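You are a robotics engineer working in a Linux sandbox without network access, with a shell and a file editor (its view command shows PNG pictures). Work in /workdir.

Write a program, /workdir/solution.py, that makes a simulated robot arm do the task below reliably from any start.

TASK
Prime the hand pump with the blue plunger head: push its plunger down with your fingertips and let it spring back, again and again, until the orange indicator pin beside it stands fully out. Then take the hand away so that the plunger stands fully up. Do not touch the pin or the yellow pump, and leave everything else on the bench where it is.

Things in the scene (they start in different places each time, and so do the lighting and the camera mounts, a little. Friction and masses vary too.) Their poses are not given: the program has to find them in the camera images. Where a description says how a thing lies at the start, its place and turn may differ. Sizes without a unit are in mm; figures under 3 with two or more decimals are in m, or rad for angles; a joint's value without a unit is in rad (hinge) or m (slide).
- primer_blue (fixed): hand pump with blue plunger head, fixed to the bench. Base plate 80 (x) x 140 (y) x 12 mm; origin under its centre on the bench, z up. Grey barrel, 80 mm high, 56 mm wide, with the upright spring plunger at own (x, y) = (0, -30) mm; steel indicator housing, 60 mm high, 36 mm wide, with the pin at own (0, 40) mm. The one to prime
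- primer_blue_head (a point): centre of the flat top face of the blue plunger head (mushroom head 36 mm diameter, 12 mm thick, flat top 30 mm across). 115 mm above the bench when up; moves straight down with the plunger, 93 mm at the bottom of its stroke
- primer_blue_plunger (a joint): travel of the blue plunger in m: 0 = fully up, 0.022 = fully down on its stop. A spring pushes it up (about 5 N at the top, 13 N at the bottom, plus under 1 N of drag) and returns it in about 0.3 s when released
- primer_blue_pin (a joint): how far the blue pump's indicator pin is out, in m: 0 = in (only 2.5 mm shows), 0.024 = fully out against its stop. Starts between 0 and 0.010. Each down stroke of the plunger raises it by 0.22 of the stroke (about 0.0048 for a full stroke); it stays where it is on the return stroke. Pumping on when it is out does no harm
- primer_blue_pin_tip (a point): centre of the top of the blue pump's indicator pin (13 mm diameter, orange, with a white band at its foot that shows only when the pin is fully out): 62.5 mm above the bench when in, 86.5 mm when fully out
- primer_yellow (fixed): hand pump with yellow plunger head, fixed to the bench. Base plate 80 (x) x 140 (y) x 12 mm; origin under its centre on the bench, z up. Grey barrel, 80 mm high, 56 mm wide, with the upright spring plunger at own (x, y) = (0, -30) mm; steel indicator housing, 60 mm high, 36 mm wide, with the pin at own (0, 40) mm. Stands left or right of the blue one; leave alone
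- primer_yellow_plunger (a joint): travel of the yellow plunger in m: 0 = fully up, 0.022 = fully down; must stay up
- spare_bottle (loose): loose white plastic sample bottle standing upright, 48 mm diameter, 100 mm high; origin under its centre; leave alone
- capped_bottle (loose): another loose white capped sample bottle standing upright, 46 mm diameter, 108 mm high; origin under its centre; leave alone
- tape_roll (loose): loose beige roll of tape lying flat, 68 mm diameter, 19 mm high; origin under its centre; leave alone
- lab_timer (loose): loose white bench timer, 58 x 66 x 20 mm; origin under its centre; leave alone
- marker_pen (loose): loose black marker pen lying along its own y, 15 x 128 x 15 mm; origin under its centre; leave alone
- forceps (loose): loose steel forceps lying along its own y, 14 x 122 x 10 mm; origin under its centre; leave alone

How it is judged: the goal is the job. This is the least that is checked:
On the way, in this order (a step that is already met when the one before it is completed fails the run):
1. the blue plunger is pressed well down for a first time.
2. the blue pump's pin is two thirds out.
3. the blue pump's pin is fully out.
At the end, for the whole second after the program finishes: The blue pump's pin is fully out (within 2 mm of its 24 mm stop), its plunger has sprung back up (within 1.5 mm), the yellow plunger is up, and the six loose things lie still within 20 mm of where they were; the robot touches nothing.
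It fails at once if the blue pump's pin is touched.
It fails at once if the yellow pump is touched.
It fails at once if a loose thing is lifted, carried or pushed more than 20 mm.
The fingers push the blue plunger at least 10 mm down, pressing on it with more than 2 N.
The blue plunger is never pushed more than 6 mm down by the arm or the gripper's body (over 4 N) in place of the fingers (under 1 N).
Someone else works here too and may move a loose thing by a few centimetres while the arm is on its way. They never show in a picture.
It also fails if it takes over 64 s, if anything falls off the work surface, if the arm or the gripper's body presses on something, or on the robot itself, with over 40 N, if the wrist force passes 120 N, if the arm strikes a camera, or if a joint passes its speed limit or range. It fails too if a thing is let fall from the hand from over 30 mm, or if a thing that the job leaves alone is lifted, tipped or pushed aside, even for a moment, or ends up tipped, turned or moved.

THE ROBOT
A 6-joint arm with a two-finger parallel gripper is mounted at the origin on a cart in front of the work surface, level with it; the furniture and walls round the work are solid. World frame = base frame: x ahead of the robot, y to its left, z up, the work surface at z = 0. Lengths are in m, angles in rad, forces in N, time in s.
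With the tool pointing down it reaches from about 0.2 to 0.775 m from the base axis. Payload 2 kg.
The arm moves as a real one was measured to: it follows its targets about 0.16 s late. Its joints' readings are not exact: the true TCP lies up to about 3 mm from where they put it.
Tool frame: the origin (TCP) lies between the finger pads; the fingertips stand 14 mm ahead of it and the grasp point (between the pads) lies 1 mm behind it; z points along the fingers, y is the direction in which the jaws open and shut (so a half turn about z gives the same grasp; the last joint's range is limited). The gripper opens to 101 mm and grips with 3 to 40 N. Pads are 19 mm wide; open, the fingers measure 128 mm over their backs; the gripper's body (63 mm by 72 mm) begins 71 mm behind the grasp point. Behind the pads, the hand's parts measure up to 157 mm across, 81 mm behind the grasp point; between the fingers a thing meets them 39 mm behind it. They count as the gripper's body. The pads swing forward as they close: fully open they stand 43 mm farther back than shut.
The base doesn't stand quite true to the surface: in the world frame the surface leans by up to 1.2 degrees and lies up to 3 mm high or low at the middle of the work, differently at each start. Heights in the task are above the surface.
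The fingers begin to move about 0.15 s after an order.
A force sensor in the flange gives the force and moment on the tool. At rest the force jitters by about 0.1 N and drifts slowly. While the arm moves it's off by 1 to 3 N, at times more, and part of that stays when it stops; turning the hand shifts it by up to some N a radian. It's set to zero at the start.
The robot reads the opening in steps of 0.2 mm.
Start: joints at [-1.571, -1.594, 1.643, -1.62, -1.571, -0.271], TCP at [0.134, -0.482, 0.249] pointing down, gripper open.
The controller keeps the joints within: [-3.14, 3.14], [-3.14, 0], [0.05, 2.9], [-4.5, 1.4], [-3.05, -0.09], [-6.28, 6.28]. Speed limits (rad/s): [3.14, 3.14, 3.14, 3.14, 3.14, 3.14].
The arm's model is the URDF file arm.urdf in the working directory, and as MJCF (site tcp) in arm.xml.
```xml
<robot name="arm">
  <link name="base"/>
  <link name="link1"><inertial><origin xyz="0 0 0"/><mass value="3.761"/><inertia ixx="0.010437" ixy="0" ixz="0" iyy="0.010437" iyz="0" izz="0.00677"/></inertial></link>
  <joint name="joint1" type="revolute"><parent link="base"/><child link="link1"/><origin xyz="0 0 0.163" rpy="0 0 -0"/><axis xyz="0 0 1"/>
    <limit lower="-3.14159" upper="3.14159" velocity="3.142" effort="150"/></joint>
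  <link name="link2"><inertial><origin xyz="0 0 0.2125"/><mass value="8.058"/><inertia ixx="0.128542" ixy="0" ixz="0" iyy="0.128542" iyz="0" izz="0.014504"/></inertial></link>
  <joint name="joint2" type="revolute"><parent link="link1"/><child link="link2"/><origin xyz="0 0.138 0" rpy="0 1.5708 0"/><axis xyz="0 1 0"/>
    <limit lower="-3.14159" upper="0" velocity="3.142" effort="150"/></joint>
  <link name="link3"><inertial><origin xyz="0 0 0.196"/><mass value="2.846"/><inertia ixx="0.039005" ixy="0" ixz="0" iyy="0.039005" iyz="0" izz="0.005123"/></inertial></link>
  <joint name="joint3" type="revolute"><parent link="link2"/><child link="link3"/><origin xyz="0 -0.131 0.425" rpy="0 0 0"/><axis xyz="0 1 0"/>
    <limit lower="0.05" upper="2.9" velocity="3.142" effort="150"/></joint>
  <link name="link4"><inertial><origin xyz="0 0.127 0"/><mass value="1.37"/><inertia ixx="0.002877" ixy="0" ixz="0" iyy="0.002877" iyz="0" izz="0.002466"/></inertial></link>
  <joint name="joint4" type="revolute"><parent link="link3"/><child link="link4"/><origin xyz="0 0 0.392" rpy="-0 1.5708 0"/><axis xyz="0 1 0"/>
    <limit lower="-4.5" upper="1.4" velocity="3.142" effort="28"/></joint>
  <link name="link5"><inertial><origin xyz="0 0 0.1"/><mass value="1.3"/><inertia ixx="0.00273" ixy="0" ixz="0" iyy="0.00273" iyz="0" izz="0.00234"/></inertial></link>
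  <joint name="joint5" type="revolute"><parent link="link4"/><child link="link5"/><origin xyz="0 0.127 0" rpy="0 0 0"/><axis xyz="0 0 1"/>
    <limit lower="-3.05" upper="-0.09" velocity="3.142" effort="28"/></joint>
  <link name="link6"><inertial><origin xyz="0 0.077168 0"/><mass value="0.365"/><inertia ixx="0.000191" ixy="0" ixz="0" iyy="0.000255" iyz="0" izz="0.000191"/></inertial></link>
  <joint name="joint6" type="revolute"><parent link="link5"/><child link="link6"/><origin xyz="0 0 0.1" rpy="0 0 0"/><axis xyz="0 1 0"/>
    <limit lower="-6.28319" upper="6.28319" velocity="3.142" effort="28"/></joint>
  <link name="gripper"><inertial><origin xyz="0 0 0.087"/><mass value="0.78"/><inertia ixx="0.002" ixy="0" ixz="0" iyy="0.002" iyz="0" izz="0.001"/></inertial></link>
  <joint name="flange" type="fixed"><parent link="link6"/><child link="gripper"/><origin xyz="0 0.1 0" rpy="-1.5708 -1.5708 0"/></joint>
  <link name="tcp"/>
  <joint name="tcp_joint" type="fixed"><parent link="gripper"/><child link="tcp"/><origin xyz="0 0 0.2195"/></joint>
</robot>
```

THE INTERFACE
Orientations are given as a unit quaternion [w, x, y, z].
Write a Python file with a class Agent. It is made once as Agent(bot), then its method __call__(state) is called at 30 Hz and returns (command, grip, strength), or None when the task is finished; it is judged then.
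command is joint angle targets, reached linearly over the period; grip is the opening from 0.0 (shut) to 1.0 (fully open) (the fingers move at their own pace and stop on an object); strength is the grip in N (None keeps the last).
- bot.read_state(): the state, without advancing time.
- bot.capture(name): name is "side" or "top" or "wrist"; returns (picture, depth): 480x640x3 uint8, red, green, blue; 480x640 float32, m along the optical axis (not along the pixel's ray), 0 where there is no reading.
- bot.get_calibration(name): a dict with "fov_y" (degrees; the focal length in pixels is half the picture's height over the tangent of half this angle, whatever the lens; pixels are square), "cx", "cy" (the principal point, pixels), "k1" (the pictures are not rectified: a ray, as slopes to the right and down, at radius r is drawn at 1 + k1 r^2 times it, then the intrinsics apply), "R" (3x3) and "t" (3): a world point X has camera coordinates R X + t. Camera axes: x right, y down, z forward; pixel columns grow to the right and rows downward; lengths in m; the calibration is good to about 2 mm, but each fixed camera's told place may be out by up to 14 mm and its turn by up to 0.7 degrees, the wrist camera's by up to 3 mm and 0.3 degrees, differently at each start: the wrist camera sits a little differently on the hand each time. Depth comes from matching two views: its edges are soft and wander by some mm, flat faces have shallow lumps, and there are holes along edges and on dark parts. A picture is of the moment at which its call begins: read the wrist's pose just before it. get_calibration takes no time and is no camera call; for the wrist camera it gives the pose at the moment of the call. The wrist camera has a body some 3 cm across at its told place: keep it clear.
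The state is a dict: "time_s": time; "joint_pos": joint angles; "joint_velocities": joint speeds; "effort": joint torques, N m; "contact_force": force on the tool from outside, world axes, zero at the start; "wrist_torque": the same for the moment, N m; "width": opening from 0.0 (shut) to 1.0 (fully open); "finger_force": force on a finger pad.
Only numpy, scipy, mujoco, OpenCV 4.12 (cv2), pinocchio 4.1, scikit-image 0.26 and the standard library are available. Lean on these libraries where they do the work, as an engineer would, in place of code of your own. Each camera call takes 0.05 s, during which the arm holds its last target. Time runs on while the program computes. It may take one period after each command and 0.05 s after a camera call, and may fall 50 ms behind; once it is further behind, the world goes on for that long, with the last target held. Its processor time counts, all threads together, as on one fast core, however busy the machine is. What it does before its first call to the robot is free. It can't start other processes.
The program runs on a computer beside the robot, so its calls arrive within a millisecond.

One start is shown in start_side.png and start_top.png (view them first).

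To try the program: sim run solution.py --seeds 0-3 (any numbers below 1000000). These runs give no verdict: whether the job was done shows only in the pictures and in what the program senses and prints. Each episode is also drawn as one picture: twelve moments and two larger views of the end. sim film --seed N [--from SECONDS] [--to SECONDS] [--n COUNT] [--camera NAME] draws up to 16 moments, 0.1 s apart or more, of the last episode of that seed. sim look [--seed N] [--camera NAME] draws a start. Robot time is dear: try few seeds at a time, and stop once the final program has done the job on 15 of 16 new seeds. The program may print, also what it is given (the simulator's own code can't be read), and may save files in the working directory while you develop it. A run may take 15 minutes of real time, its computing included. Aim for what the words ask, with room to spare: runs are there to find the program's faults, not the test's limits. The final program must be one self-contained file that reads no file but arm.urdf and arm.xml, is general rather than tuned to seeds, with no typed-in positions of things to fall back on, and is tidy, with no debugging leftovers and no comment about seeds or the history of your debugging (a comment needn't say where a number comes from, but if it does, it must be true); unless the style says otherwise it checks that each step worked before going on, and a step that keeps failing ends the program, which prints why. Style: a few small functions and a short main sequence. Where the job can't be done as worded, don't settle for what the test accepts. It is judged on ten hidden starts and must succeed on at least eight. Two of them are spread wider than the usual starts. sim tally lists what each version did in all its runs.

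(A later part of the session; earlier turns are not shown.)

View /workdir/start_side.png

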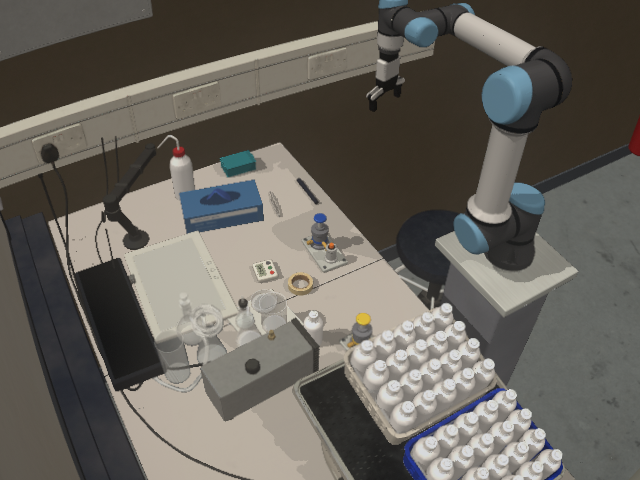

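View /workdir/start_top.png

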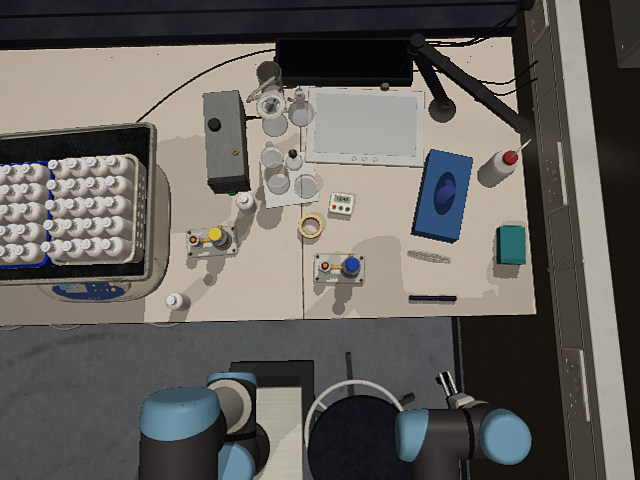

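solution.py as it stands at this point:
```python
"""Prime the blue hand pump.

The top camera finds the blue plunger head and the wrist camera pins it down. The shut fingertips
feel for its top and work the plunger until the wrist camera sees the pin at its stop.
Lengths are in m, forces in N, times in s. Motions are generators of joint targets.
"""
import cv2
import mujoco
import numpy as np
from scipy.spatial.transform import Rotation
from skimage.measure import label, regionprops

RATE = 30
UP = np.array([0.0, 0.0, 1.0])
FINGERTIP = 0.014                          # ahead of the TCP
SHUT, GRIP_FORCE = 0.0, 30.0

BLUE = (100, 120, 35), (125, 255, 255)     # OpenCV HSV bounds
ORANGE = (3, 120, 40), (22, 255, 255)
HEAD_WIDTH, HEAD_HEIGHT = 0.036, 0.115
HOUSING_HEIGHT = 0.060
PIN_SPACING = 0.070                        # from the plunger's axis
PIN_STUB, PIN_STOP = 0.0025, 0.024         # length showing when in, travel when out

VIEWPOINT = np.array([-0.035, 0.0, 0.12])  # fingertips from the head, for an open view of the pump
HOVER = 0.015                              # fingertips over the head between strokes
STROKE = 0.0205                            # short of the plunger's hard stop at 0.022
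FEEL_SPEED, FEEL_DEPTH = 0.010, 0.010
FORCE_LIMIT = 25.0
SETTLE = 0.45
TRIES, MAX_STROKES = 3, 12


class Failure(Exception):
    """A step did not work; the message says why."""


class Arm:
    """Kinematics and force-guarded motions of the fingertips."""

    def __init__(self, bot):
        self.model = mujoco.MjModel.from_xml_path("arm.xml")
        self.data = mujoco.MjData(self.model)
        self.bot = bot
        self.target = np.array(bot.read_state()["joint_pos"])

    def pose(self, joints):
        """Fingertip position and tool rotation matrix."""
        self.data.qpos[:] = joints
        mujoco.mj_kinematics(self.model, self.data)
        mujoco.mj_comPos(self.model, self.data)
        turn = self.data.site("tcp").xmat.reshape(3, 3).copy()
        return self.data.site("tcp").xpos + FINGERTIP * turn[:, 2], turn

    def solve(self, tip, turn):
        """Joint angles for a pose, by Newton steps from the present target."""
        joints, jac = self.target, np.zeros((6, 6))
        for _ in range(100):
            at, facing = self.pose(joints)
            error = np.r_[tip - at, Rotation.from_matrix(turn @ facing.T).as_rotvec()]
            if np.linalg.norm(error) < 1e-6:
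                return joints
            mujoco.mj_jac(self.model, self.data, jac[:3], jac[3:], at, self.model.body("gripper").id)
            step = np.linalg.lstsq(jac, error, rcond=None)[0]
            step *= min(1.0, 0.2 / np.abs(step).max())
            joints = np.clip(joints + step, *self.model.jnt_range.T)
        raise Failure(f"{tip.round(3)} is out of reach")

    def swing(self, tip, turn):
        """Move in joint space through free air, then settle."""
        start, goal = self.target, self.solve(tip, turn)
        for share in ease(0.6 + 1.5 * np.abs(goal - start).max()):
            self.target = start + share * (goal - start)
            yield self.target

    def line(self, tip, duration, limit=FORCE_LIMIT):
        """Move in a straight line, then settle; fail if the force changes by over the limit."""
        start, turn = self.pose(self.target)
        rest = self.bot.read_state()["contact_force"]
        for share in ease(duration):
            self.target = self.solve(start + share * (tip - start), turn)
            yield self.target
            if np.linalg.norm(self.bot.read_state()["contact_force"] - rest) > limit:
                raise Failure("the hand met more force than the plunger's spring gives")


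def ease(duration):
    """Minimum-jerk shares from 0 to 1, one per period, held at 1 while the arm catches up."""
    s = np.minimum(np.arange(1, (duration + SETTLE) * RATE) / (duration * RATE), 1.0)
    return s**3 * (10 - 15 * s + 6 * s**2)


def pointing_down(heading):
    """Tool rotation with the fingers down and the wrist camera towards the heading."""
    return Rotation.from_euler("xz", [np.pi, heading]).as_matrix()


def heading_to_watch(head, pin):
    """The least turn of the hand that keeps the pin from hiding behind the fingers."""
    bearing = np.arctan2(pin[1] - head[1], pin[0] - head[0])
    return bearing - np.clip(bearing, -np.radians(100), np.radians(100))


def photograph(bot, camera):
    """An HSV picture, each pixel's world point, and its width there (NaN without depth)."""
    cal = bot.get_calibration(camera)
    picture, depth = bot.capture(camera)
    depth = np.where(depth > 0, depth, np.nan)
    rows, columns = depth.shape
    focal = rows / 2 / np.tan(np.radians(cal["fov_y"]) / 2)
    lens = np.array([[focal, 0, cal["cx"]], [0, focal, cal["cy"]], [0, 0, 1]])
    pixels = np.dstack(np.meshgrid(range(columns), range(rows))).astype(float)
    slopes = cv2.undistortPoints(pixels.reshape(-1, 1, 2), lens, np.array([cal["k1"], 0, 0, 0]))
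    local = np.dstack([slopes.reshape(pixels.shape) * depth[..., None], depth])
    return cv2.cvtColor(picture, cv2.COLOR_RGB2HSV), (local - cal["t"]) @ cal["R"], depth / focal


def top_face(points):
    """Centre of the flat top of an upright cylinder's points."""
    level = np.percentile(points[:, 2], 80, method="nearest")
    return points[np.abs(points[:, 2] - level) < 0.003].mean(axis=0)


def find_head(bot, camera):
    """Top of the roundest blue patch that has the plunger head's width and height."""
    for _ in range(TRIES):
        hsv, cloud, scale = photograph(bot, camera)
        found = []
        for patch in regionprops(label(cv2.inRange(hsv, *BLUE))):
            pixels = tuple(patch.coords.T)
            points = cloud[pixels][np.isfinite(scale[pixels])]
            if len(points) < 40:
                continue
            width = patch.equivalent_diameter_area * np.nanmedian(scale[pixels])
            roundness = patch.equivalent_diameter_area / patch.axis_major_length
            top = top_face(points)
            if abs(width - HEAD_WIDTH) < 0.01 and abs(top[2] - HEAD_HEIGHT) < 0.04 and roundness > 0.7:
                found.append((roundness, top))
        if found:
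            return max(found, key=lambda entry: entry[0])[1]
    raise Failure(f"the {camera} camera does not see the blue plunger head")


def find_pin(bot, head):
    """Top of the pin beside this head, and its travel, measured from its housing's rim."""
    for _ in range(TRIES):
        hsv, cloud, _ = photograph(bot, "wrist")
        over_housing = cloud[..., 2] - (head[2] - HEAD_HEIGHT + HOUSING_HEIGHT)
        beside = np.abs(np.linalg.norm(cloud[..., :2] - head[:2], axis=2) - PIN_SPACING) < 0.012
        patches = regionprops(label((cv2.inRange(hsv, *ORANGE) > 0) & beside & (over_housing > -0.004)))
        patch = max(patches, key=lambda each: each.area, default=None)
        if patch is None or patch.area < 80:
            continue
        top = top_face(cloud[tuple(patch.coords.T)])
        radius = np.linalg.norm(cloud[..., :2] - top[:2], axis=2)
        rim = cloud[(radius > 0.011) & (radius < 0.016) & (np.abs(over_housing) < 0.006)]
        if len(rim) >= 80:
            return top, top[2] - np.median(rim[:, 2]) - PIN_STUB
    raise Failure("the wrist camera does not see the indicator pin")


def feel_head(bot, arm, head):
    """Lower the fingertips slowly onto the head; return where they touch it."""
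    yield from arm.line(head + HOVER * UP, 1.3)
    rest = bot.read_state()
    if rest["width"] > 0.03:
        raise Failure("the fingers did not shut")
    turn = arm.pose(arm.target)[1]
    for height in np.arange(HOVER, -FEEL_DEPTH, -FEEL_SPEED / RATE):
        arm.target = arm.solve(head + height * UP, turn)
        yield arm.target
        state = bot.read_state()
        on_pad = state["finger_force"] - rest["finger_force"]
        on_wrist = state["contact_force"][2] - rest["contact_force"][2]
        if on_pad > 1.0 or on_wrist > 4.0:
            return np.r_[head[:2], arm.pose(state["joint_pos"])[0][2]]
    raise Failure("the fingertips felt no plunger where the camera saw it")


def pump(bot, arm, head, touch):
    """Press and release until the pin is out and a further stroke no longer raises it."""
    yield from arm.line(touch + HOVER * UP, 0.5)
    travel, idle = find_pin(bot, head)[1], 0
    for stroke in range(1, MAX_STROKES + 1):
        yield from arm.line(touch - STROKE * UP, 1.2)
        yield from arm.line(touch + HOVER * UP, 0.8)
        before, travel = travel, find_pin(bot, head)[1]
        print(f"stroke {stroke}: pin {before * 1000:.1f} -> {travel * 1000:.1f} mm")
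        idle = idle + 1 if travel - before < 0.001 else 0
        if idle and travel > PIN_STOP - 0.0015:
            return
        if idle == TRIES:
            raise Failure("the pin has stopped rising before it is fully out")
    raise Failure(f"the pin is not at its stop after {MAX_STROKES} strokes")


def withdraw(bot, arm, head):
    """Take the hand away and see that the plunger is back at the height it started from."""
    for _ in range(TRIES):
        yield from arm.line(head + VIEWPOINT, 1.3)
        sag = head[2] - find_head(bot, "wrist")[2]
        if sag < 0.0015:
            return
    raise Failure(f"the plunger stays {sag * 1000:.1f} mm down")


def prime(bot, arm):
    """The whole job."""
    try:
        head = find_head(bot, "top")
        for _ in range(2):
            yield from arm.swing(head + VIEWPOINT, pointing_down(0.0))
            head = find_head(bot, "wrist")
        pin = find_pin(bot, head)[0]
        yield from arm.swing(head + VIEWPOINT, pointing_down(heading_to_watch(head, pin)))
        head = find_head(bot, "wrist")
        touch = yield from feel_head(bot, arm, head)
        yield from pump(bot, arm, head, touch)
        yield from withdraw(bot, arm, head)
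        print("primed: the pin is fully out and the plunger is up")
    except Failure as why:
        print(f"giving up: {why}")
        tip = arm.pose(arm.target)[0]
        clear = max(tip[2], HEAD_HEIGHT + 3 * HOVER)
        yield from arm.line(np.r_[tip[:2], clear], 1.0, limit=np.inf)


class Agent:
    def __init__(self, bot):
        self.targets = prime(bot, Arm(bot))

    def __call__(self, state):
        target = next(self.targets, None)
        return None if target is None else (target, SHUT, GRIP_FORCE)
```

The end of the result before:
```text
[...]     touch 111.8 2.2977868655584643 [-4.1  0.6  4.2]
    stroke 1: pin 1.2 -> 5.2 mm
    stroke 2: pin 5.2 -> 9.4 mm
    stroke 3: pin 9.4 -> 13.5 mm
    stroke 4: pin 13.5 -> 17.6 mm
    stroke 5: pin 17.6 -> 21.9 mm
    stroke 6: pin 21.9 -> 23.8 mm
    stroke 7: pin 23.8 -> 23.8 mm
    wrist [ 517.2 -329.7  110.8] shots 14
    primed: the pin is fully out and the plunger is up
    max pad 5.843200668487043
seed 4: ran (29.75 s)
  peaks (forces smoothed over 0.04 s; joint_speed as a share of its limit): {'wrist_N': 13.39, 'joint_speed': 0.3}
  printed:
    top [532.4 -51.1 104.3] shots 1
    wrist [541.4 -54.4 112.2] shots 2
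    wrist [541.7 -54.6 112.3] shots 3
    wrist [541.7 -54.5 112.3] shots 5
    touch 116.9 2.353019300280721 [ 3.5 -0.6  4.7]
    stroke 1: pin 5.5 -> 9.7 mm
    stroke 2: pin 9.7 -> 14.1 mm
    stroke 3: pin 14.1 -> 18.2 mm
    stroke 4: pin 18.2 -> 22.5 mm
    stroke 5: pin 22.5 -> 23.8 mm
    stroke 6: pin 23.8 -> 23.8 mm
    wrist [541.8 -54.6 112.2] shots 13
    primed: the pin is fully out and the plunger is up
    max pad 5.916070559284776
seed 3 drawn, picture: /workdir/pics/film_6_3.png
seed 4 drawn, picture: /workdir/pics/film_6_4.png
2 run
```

```bash
cd /workdir; cat > an4.py <<'E'
import pickle,glob,os,numpy as np,cv2
np.set_printoptions(precision=1,suppress=True,linewidth=160)
R=[]
for f in sorted(glob.glob('data/run_*'),key=os.path.getmtime):
    S,L=pickle.load(open(f,'rb'));print(f)
    if np.abs(L[:,1:3]).max()>9: print(L[:420:18,:5].T)
    R.append(np.hstack([cv2.resize(S[i],(480,360)) for i in(1,-2,-1)]))
cv2.imwrite('pics/m.png',np.vstack(R))
E
python3 an4.py
```

View /workdir/pics/m.png

```text
data/run_54576.pkl
[[  0.    0.7   1.2   1.9   2.5   3.1   3.7   4.4   5.    5.7   6.2   6.8   7.5   8.1   8.7   9.2   9.9  10.5  11.1  11.7  12.3  12.9  13.6  14.2]
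 [  0.   -1.7  -4.6  -7.2  -9.5  -8.9  -9.4  -9.5  -9.5 -10.   -9.9  -9.4  -9.1  -9.  -11.1  -9.6  -9.7 -13.3 -14.  -10.8  -9.4  -9.4 -13.6 -13.9]
 [  0.    0.6  -0.9  -2.6  -3.9  -4.6  -4.4  -4.4  -4.4  -4.5  -4.5  -4.2  -4.7  -4.   -4.3  -4.6  -4.5  -2.4  -2.4  -4.6  -4.3  -5.   -2.   -2.1]
 [  0.    0.2   0.   -0.6  -0.3  -0.2  -0.4  -0.1  -0.1   0.8  -0.2   0.1  -0.1  -0.2   4.7  -0.1   0.2  10.2  12.1   3.   -0.7   0.4  11.   11.7]
 [  0.    0.    0.    0.    0.    0.    0.    0.    0.    0.    0.    0.    0.    0.    2.5   0.    0.    4.9   5.8   1.7   0.    0.    5.5   5.8]]
data/run_5161.pkl
[[ 0.   0.7  1.2  1.9  2.5  3.1  3.8  4.4  5.   5.6  6.2  6.8  7.5  8.1  8.7  9.2  9.8 10.5 11.1 11.7 12.3 12.9 13.6 14.2]
 [ 0.  -0.1  2.7  2.4  1.8  1.6  2.   1.1 -0.6 -0.6 -0.7 -0.4 -0.4 -0.4 -0.7 -0.1 -0.6  0.  -5.2 -5.4 -0.3 -0.8 -2.  -5.4]
 [ 0.   0.8  3.9  7.3  6.8  7.2  7.4  8.2  9.2 10.3 10.4 10.2  9.4  9.8  9.8 10.   9.9 10.  12.2 11.7  9.9 10.  11.2 12.2]
 [ 0.  -0.8  0.4  0.7 -0.1  0.2 -0.2  0.3  0.1  0.3  1.  -0.6  0.2  0.4  0.2 -0.2  0.1  0.5 11.4 11.   0.8  0.7  5.9 11.7]
 [ 0.   0.   0.   0.   0.   0.   0.   0.   0.   0.   0.   0.   0.   0.   0.   0.   0.   0.   5.6  5.6  0.   0.   2.7  5.7]]
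data/run_44370.pkl
data/run_94161.pkl
```

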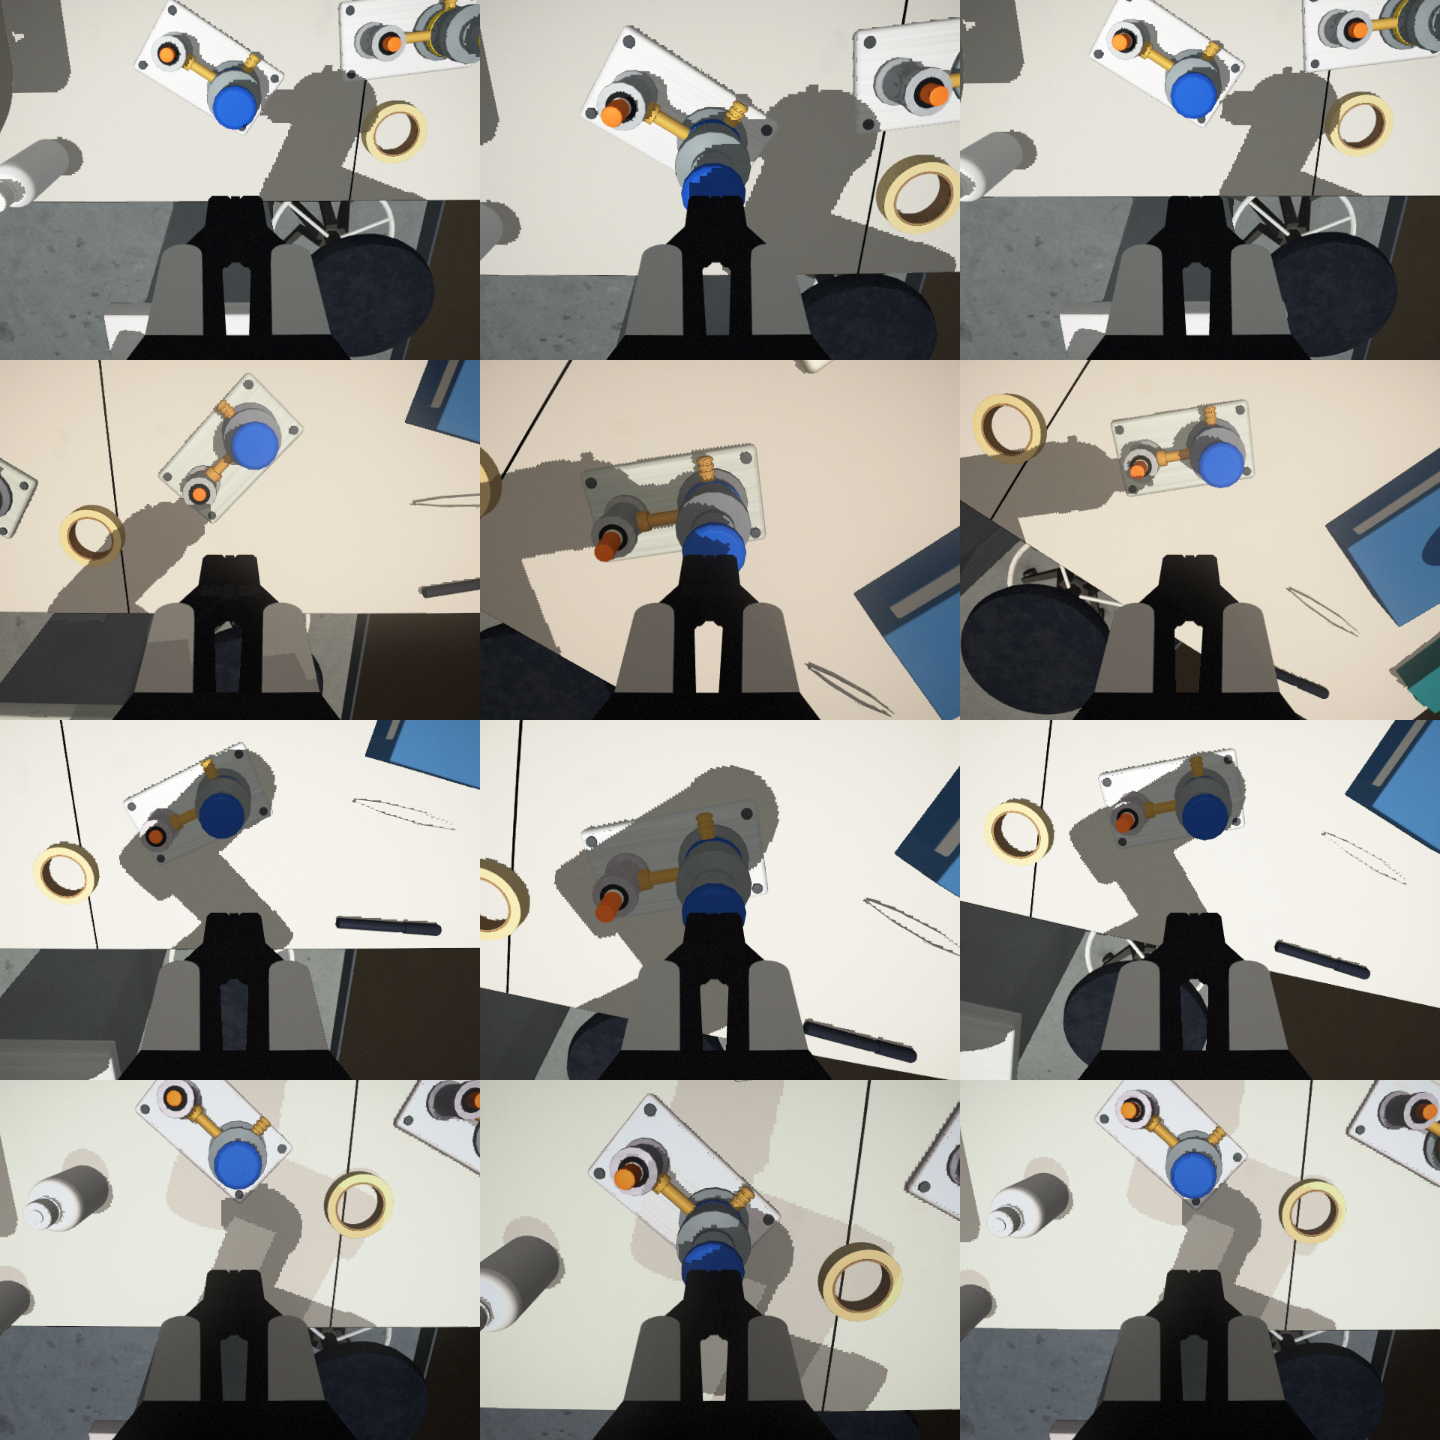

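```bash
cd /workdir; sed -i 's/np.array(\[-0.035, 0.0, 0.12\])  #/np.array([-0.01, 0.0, 0.12])   #/' solution.py; grep -n '^VIEWPOINT' solution.py
for s in $(seq 20 43); do sim look --seed $s --camera top; done | awk '{print $2}' > data/looks.txt
cat > an5.py <<'E'
import pickle,glob,numpy as np,cv2
from solution import *
def rep(im,b,lo,hi,r=.7):
    hsv=cv2.cvtColor(im,cv2.COLOR_BGR2HSV);o=[]
    for p in regionprops(label(cv2.inRange(hsv,*b))):
        if lo<p.area<hi and p.equivalent_diameter_area/p.axis_major_length>r:
            x=hsv[tuple(p.coords.T)];o.append((tuple(int(c) for c in p.centroid),int(p.area),round(p.equivalent_diameter_area/p.axis_major_length,2).item(),np.percentile(x,10,0).astype(int).tolist(),np.percentile(x,90,0).astype(int).tolist()))
    return o
for f in open('data/looks.txt').read().split(): print(rep(cv2.imread(f),BLUE,40,400,.6))
for f in glob.glob('data/run_*'):
    S,L=pickle.load(open(f,'rb'));print(rep(S[-1],BLUE,1500,9000));print('  ',rep(S[-2][:,:230],(( 0,100,20),(16,255,255)),300,2000,.5))
E
python3 an5.py
```

```text
25:VIEWPOINT = np.array([-0.01, 0.0, 0.12])   # fingertips from the head, for an open view of the pump
[((288, 342), 150, 1.0, [110, 183, 111], [111, 211, 152])]
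[((232, 252), 134, 0.97, [111, 148, 131], [112, 168, 168])]
[((254, 381), 141, 1.0, [109, 180, 153], [111, 219, 210])]
[((283, 370), 153, 0.98, [110, 172, 103], [111, 213, 157])]
[((264, 400), 140, 0.99, [110, 139, 145], [113, 163, 179])]
[((190, 442), 93, 0.69, [113, 120, 116], [114, 127, 131]), ((283, 285), 135, 0.99, [111, 159, 140], [112, 169, 164])]
[((225, 269), 136, 0.97, [111, 167, 125], [112, 188, 176])]
[((237, 342), 141, 1.0, [111, 194, 121], [112, 220, 171])]
[((236, 29), 42, 0.61, [115, 162, 39], [117, 255, 156]), ((255, 246), 151, 0.99, [110, 192, 121], [112, 221, 185])]
[((265, 268), 147, 0.99, [110, 188, 109], [111, 221, 158])]
[((244, 232), 138, 0.98, [112, 178, 124], [113, 193, 153])]
[((264, 398), 144, 0.98, [109, 168, 123], [111, 221, 211])]
[((261, 350), 152, 0.99, [109, 187, 131], [111, 218, 180])]
[((292, 366), 151, 0.97, [111, 192, 143], [111, 219, 184])]
[((258, 257), 143, 0.97, [111, 146, 149], [113, 160, 194])]
[((258, 359), 143, 0.99, [111, 142, 138], [112, 159, 172])]
[((263, 212), 142, 0.98, [111, 172, 136], [112, 189, 167])]
[((229, 233), 145, 0.97, [110, 178, 131], [111, 217, 182])]
[((250, 267), 143, 0.98, [110, 169, 137], [111, 185, 165])]
[((220, 368), 141, 0.99, [110, 193, 139], [111, 220, 186])]
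[((267, 379), 147, 0.99, [111, 163, 126], [113, 179, 173])]
[((228, 231), 139, 0.98, [110, 170, 126], [112, 191, 178])]
[((257, 225), 138, 0.98, [110, 152, 146], [113, 173, 193])]
[((254, 252), 147, 1.0, [109, 178, 123], [110, 216, 183])]
[((128, 326), 2940, 1.0, [109, 195, 88], [111, 214, 95])]
   [((249, 171), 1044, 0.79, [10, 204, 126], [11, 221, 146])]
[((126, 311), 2979, 0.99, [109, 200, 186], [110, 213, 226])]
   [((150, 180), 1000, 0.84, [10, 186, 120], [16, 219, 252])]
[((139, 347), 2836, 0.99, [110, 158, 183], [111, 170, 218])]
   [((214, 219), 332, 0.7, [15, 155, 90], [16, 173, 118]), ((248, 170), 1008, 0.81, [10, 204, 98], [11, 224, 145])]
[((126, 310), 2958, 0.99, [109, 187, 159], [111, 196, 204])]
   [((128, 196), 824, 0.77, [9, 190, 67], [16, 215, 216])]
```

```bash
cd /workdir; sed -i 's/BLUE = (100, 120, 35), (125, 255, 255)     #/BLUE = (100, 90, 35), (125, 255, 255)      #/; s/roundness > 0.7:/roundness > 0.8:/' solution.py; python3 an5.py | cut -c1-150
cat solution.py > fault.py; echo "STROKE = 0.001" >> fault.py; sim run fault.py --seeds 5
```

```text
[((288, 342), 154, 0.99, [110, 174, 108], [111, 210, 151])]
[((232, 252), 137, 0.97, [111, 145, 129], [113, 168, 168])]
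[((254, 381), 146, 0.97, [109, 177, 149], [111, 219, 210])]
[((283, 370), 155, 0.97, [110, 168, 98], [111, 213, 157])]
[((264, 400), 144, 0.98, [110, 139, 144], [113, 162, 179])]
[((222, 37), 41, 0.62, [116, 112, 51], [118, 205, 146]), ((283, 285), 146, 1.0, [111, 132, 130], [112, 169, 163])]
[((225, 269), 143, 0.98, [111, 159, 117], [113, 187, 176])]
[((236, 342), 144, 0.98, [111, 192, 114], [112, 220, 170])]
[((236, 29), 45, 0.62, [115, 138, 45], [117, 255, 156]), ((255, 246), 154, 0.99, [110, 183, 119], [112, 220, 185])]
[((265, 268), 150, 1.0, [110, 187, 108], [112, 221, 158])]
[((244, 232), 146, 0.97, [112, 162, 114], [113, 191, 152])]
[((264, 398), 150, 0.99, [109, 165, 119], [111, 221, 211])]
[((261, 350), 152, 0.99, [109, 187, 131], [111, 218, 180])]
[((292, 366), 156, 0.99, [111, 175, 137], [111, 219, 184])]
[((258, 257), 146, 0.97, [111, 146, 147], [113, 160, 194])]
[((258, 359), 148, 1.0, [111, 136, 136], [113, 159, 172]), ((436, 404), 47, 0.62, [100, 90, 96], [100, 93, 124])]
[((263, 212), 147, 0.98, [111, 156, 123], [112, 189, 167])]
[((229, 233), 147, 0.98, [110, 169, 129], [111, 217, 182])]
[((250, 268), 153, 0.98, [110, 143, 124], [112, 185, 165])]
[((220, 368), 147, 0.98, [110, 187, 136], [111, 218, 186])]
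[((267, 379), 153, 0.97, [111, 155, 119], [113, 178, 173])]
[((228, 232), 142, 0.98, [110, 163, 120], [112, 191, 177]), ((237, 40), 43, 0.63, [115, 111, 49], [118, 250, 135])]
[((257, 225), 146, 0.98, [110, 150, 143], [113, 172, 192])]
[((254, 252), 151, 0.99, [109, 173, 122], [111, 216, 183])]
[((128, 326), 2987, 0.99, [109, 194, 88], [111, 214, 95])]
   [((249, 171), 1044, 0.79, [10, 204, 126], [11, 221, 146])]
[((126, 311), 3020, 0.99, [109, 200, 185], [110, 213, 226])]
   [((150, 180), 1000, 0.84, [10, 186, 120], [16, 219, 252])]
[((139, 347), 2885, 0.99, [110, 157, 180], [111, 170, 218])]
   [((214, 219), 332, 0.7, [15, 155, 90], [16, 173, 118]), ((248, 170), 1008, 0.81, [10, 204, 98], [11, 224, 145])]
[((126, 310), 2985, 0.99, [109, 187, 158], [111, 196, 204])]
   [((128, 196), 824, 0.77, [9, 190, 67], [16, 215, 216])]
seed 5: ran (20.08 s)
  peaks (forces smoothed over 0.04 s; joint_speed as a share of its limit): {'wrist_N': 5.27, 'joint_speed': 0.25}
  printed:
    stroke 1: pin 10.1 -> 10.1 mm
    stroke 2: pin 10.1 -> 10.0 mm
    stroke 3: pin 10.0 -> 10.1 mm
    giving up: the pin has stopped rising before it is fully out
seed 5 drawn, picture: /workdir/pics/film_7_5.png
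1 run
```

```bash
cd /workdir; sim run solution.py --seeds 100-107
```

```text
seed 100: ran (33.2 s)
  peaks (forces smoothed over 0.04 s; joint_speed as a share of its limit): {'wrist_N': 13.39, 'joint_speed': 0.3}
  printed:
    stroke 1: pin 2.0 -> 6.1 mm
    stroke 2: pin 6.1 -> 10.4 mm
    stroke 3: pin 10.4 -> 14.6 mm
    stroke 4: pin 14.6 -> 18.8 mm
    stroke 5: pin 18.8 -> 22.9 mm
    stroke 6: pin 22.9 -> 24.0 mm
    stroke 7: pin 24.0 -> 23.8 mm
    primed: the pin is fully out and the plunger is up
seed 101: ran (29.45 s)
  peaks (forces smoothed over 0.04 s; joint_speed as a share of its limit): {'wrist_N': 12.06, 'joint_speed': 0.25}
  printed:
    stroke 1: pin 2.1 -> 6.4 mm
    stroke 2: pin 6.4 -> 10.6 mm
    stroke 3: pin 10.6 -> 14.7 mm
    stroke 4: pin 14.7 -> 18.9 mm
    stroke 5: pin 18.9 -> 23.0 mm
    stroke 6: pin 23.0 -> 23.6 mm
    primed: the pin is fully out and the plunger is up
seed 102: ran (29.85 s)
  peaks (forces smoothed over 0.04 s; joint_speed as a share of its limit): {'wrist_N': 12.88, 'joint_speed': 0.3}
  printed:
    stroke 1: pin 2.5 -> 6.6 mm
    stroke 2: pin 6.6 -> 10.8 mm
    stroke 3: pin 10.8 -> 15.1 mm
    stroke 4: pin 15.1 -> 19.2 mm
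    stroke 5: pin 19.2 -> 23.5 mm
    stroke 6: pin 23.5 -> 23.9 mm
    primed: the pin is fully out and the plunger is up
seed 103: ran (29.78 s)
  peaks (forces smoothed over 0.04 s; joint_speed as a share of its limit): {'wrist_N': 12.44, 'joint_speed': 0.27}
  printed:
    stroke 1: pin 4.5 -> 8.7 mm
    stroke 2: pin 8.7 -> 12.8 mm
    stroke 3: pin 12.8 -> 17.0 mm
    stroke 4: pin 17.0 -> 21.1 mm
    stroke 5: pin 21.1 -> 23.8 mm
    stroke 6: pin 23.8 -> 23.9 mm
    primed: the pin is fully out and the plunger is up
seed 104: ran (27.2 s)
  peaks (forces smoothed over 0.04 s; joint_speed as a share of its limit): {'wrist_N': 13.4, 'joint_speed': 0.3}
  printed:
    stroke 1: pin 8.3 -> 12.6 mm
    stroke 2: pin 12.6 -> 16.7 mm
    stroke 3: pin 16.7 -> 21.0 mm
    stroke 4: pin 21.0 -> 23.9 mm
    stroke 5: pin 23.9 -> 23.9 mm
    primed: the pin is fully out and the plunger is up
seed 105: ran (29.55 s)
  peaks (forces smoothed over 0.04 s; joint_speed as a share of its limit): {'wrist_N': 12.85, 'joint_speed': 0.26}
  printed:
    stroke 1: pin 3.3 -> 7.4 mm
    stroke 2: pin 7.4 -> 11.7 mm
    stroke 3: pin 11.7 -> 15.8 mm
    stroke 4: pin 15.8 -> 19.9 mm
    stroke 5: pin 19.9 -> 23.8 mm
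    stroke 6: pin 23.8 -> 23.9 mm
    primed: the pin is fully out and the plunger is up
seed 106: ran (27.1 s)
  peaks (forces smoothed over 0.04 s; joint_speed as a share of its limit): {'wrist_N': 12.49, 'joint_speed': 0.29}
  printed:
    stroke 1: pin 9.7 -> 14.2 mm
    stroke 2: pin 14.2 -> 18.4 mm
    stroke 3: pin 18.4 -> 22.7 mm
    stroke 4: pin 22.7 -> 24.1 mm
    stroke 5: pin 24.1 -> 24.2 mm
    primed: the pin is fully out and the plunger is up
seed 107: ran (30.32 s)
  peaks (forces smoothed over 0.04 s; joint_speed as a share of its limit): {'wrist_N': 13.11, 'joint_speed': 0.3}
  printed:
    stroke 1: pin 3.6 -> 7.9 mm
    stroke 2: pin 7.9 -> 12.2 mm
    stroke 3: pin 12.2 -> 16.5 mm
    stroke 4: pin 16.5 -> 20.5 mm
    stroke 5: pin 20.5 -> 24.0 mm
    stroke 6: pin 24.0 -> 23.8 mm
    primed: the pin is fully out and the plunger is up
seed 100 drawn, picture: /workdir/pics/film_15_100.png
seed 101 drawn, picture: /workdir/pics/film_15_101.png
seed 102 drawn, picture: /workdir/pics/film_15_102.png
seed 103 drawn, picture: /workdir/pics/film_15_103.png
seed 104 drawn, picture: /workdir/pics/film_15_104.png
seed 105 drawn, picture: /workdir/pics/film_15_105.png
seed 106 drawn, picture: /workdir/pics/film_15_106.png
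seed 107 drawn, picture: /workdir/pics/film_15_107.png
8 run
```

```bash
cd /workdir; sim run solution.py --seeds 108-115 | grep -v 'stroke [234]:'; sim tally; python3 -c "
import cv2,glob,numpy as np
I=[cv2.imread(glob.glob(f'pics/film_*_{s}.png')[0]) for s in range(100,116)]
T=[cv2.resize(i[675:925,150:450],(390,325),interpolation=cv2.INTER_CUBIC) for i in I]
cv2.imwrite('pics/m.png',np.vstack([np.hstack(T[i:i+4]) for i in range(0,16,4)]))
T=[cv2.resize(np.hstack([i[60:180,70:200],i[510:630,970:1100]]),(480,222),interpolation=cv2.INTER_CUBIC) for i in I]
cv2.imwrite('pics/m2.png',np.vstack([np.hstack(T[i:i+4]) for i in range(0,16,4)]))"
```

View /workdir/pics/m.png

View /workdir/pics/m2.png

```text
seed 108: ran (27.13 s)
  peaks (forces smoothed over 0.04 s; joint_speed as a share of its limit): {'wrist_N': 12.21, 'joint_speed': 0.3}
  printed:
    stroke 1: pin 6.3 -> 10.4 mm
    stroke 5: pin 22.9 -> 23.7 mm
    primed: the pin is fully out and the plunger is up
seed 109: ran (26.57 s)
  peaks (forces smoothed over 0.04 s; joint_speed as a share of its limit): {'wrist_N': 11.81, 'joint_speed': 0.26}
  printed:
    stroke 1: pin 9.9 -> 14.2 mm
    stroke 5: pin 23.8 -> 23.9 mm
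    primed: the pin is fully out and the plunger is up
seed 110: ran (27.1 s)
  peaks (forces smoothed over 0.04 s; joint_speed as a share of its limit): {'wrist_N': 12.27, 'joint_speed': 0.29}
  printed:
    stroke 1: pin 9.1 -> 13.3 mm
    stroke 5: pin 24.0 -> 23.9 mm
    primed: the pin is fully out and the plunger is up
seed 111: ran (29.72 s)
  peaks (forces smoothed over 0.04 s; joint_speed as a share of its limit): {'wrist_N': 12.4, 'joint_speed': 0.24}
  printed:
    stroke 1: pin 4.6 -> 8.9 mm
    stroke 5: pin 21.3 -> 24.0 mm
    stroke 6: pin 24.0 -> 23.8 mm
    primed: the pin is fully out and the plunger is up
seed 112: ran (27.43 s)
  peaks (forces smoothed over 0.04 s; joint_speed as a share of its limit): {'wrist_N': 12.24, 'joint_speed': 0.3}
  printed:
    stroke 1: pin 7.4 -> 11.6 mm
    stroke 5: pin 23.8 -> 23.8 mm
    primed: the pin is fully out and the plunger is up
seed 113: ran (27.07 s)
  peaks (forces smoothed over 0.04 s; joint_speed as a share of its limit): {'wrist_N': 13.08, 'joint_speed': 0.3}
  printed:
    stroke 1: pin 7.2 -> 11.3 mm
    stroke 5: pin 23.8 -> 23.8 mm
    primed: the pin is fully out and the plunger is up
seed 114: ran (32.27 s)
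  peaks (forces smoothed over 0.04 s; joint_speed as a share of its limit): {'wrist_N': 11.92, 'joint_speed': 0.25}
  printed:
    stroke 1: pin 0.9 -> 5.1 mm
    stroke 5: pin 17.4 -> 21.5 mm
    stroke 6: pin 21.5 -> 23.8 mm
    stroke 7: pin 23.8 -> 23.8 mm
    primed: the pin is fully out and the plunger is up
seed 115: ran (29.72 s)
  peaks (forces smoothed over 0.04 s; joint_speed as a share of its limit): {'wrist_N': 12.73, 'joint_speed': 0.26}
  printed:
    stroke 1: pin 4.4 -> 8.5 mm
    stroke 5: pin 21.0 -> 23.9 mm
    stroke 6: pin 23.9 -> 23.9 mm
    primed: the pin is fully out and the plunger is up
seed 108 drawn, picture: /workdir/pics/film_23_108.png
seed 109 drawn, picture: /workdir/pics/film_23_109.png
seed 110 drawn, picture: /workdir/pics/film_23_110.png
seed 111 drawn, picture: /workdir/pics/film_23_111.png
seed 112 drawn, picture: /workdir/pics/film_23_112.png
seed 113 drawn, picture: /workdir/pics/film_23_113.png
seed 114 drawn, picture: /workdir/pics/film_23_114.png
seed 115 drawn, picture: /workdir/pics/film_23_115.png
8 run
version 1, probe.py: 1 runs, on seeds 2; peak wrist force 0 N, highest fall 0 mm, largest shift of a thing to be left alone 0 mm
version 2, probe2.py: 1 runs, on seeds 2; peak wrist force 12 N, highest fall 0 mm, largest shift of a thing to be left alone 0 mm
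version 3, dev.py: 4 runs, on seeds 0-1,3-4; peak wrist force 13 N, highest fall 0 mm, largest shift of a thing to be left alone 0 mm
version 4, fault.py: 1 runs, on seeds 5; peak wrist force 5 N, highest fall 0 mm, largest shift of a thing to be left alone 1 mm
version 5, solution.py as it stands: 16 runs, on seeds 100-115; peak wrist force 13 N, highest fall 0 mm, largest shift of a thing to be left alone 1 mm
```

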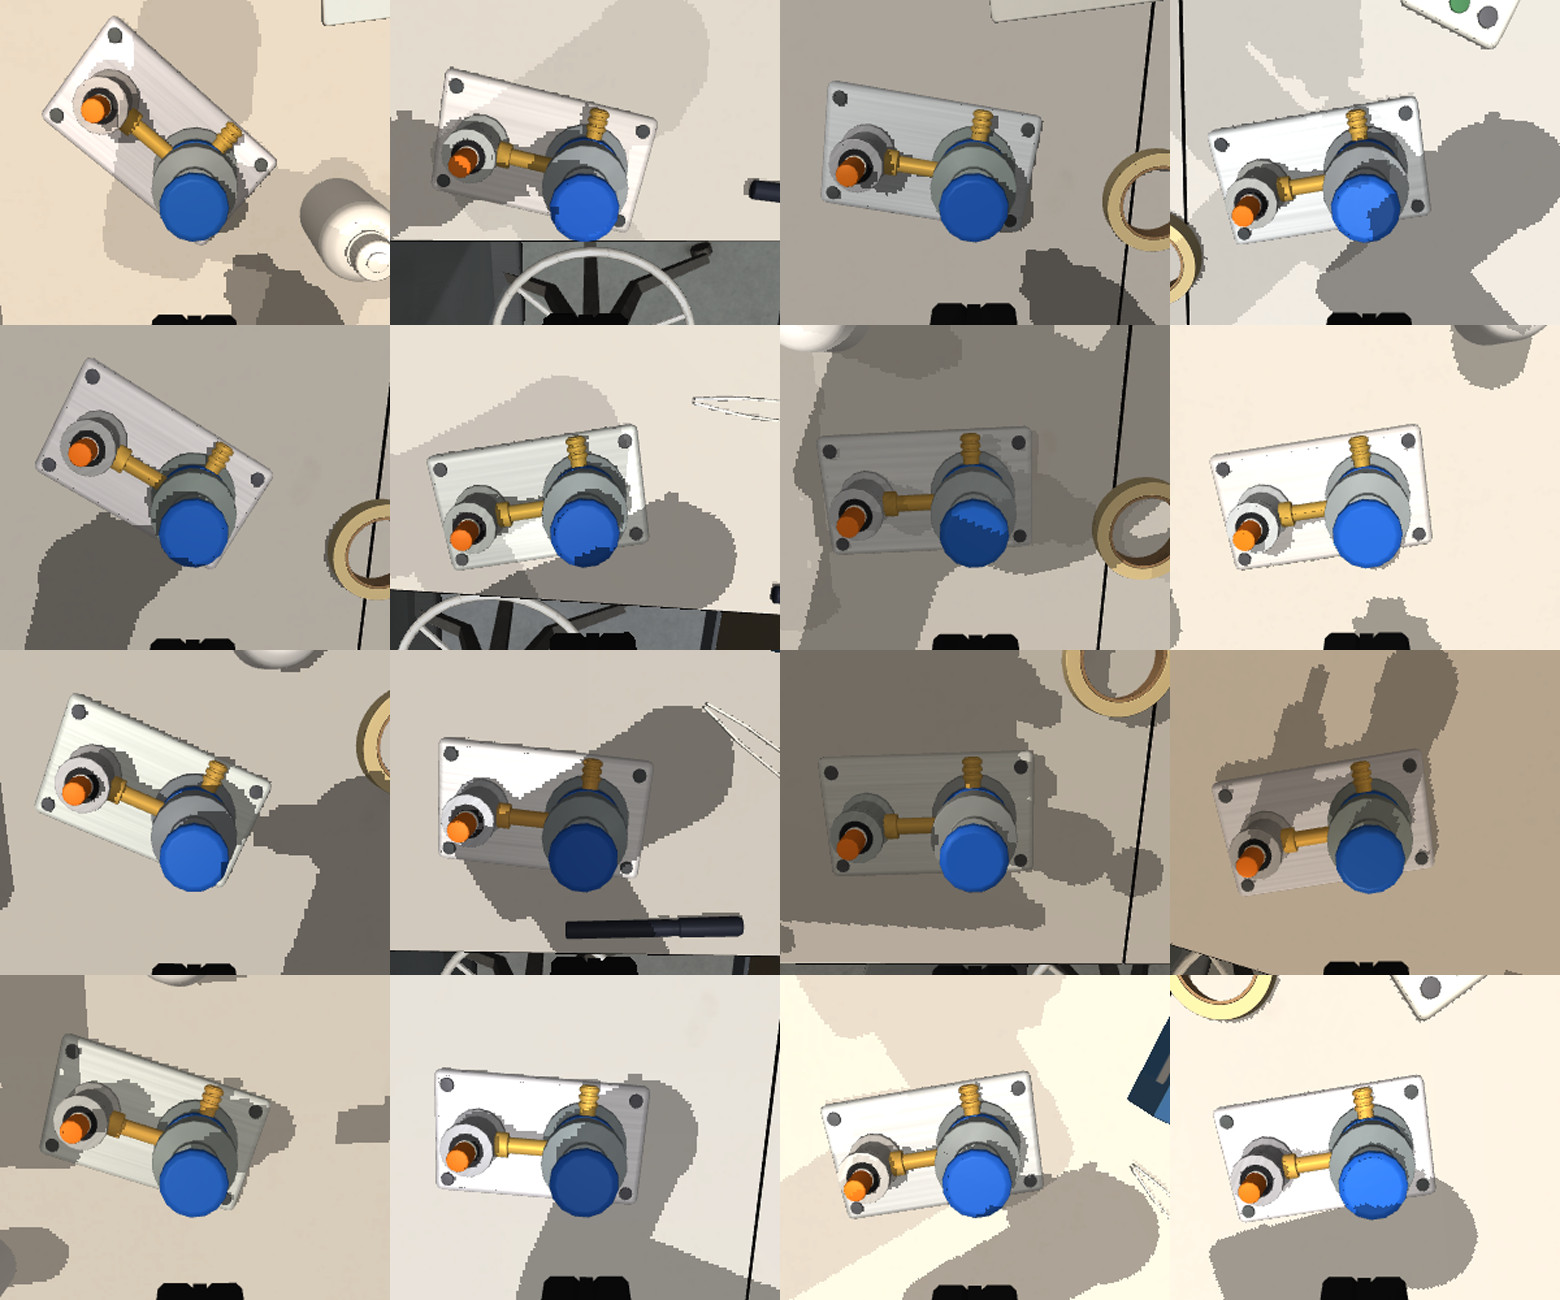

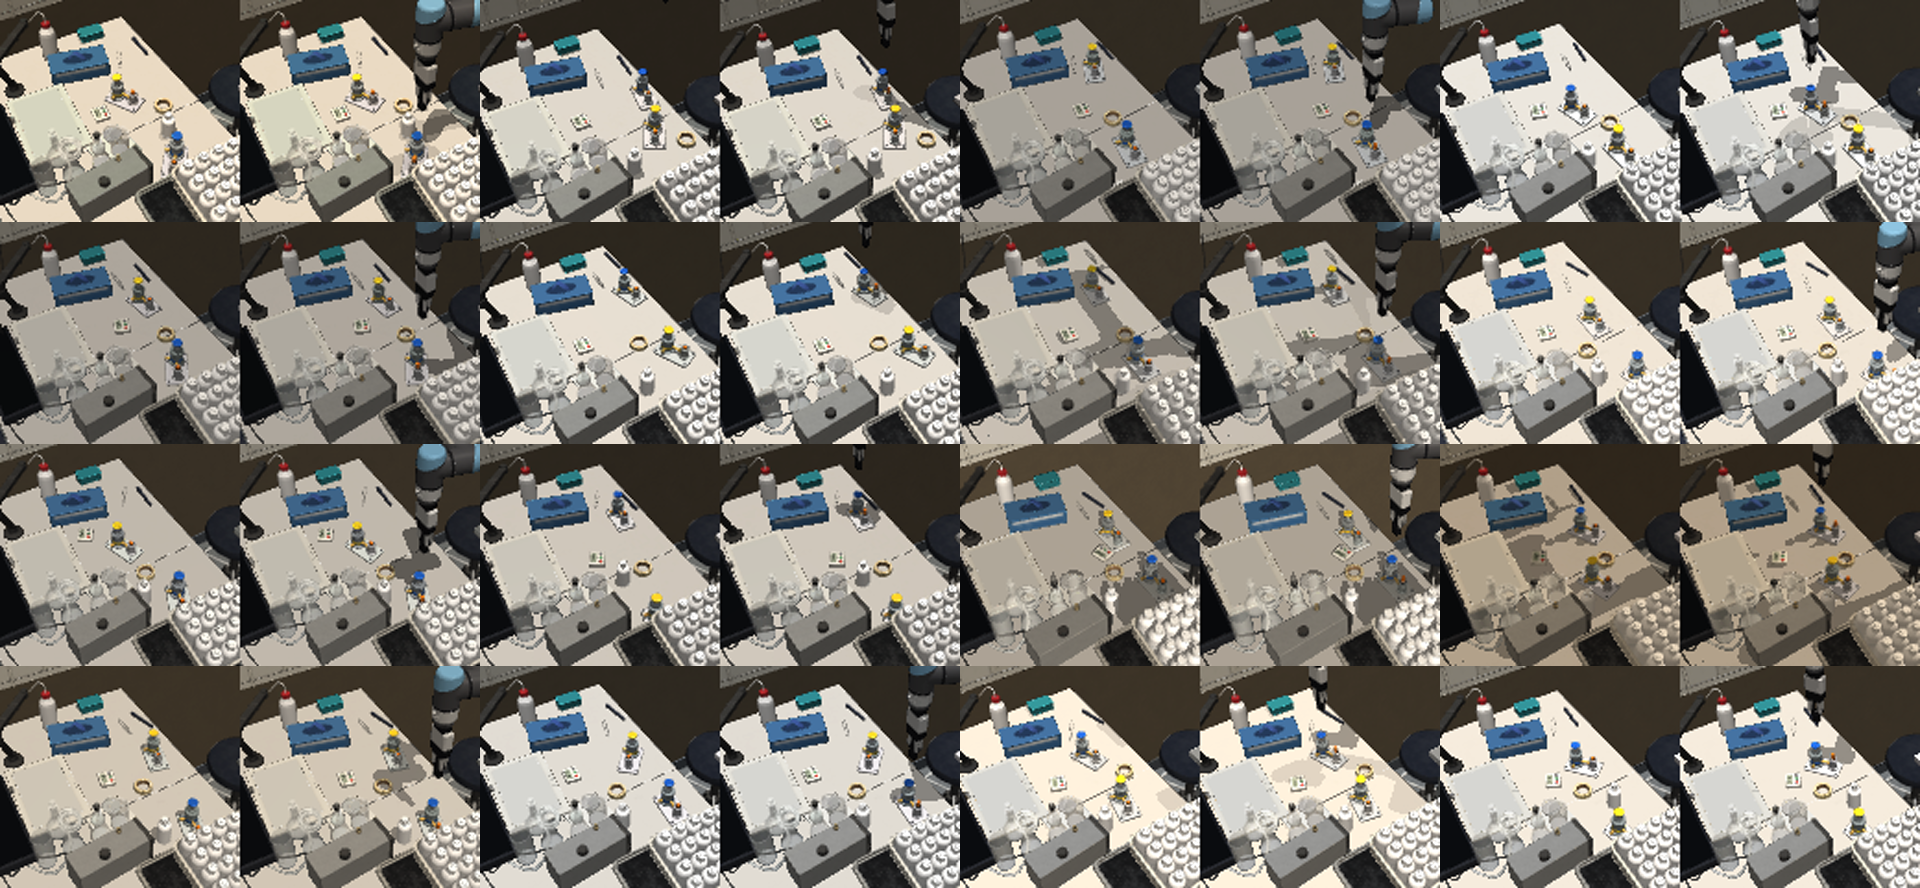

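```bash
cd /workdir; rm -rf an.py an[2-5].py probe.py probe2.py dev.py devtail.py fault.py data __pycache__; ls; sim tally | tail -1
```

```text
arm.urdf
arm.xml
pics
solution.py
start_side.png
start_top.png
version 5, solution.py as it stands: 16 runs, on seeds 100-115; peak wrist force 13 N, highest fall 0 mm, largest shift of a thing to be left alone 1 mm
```

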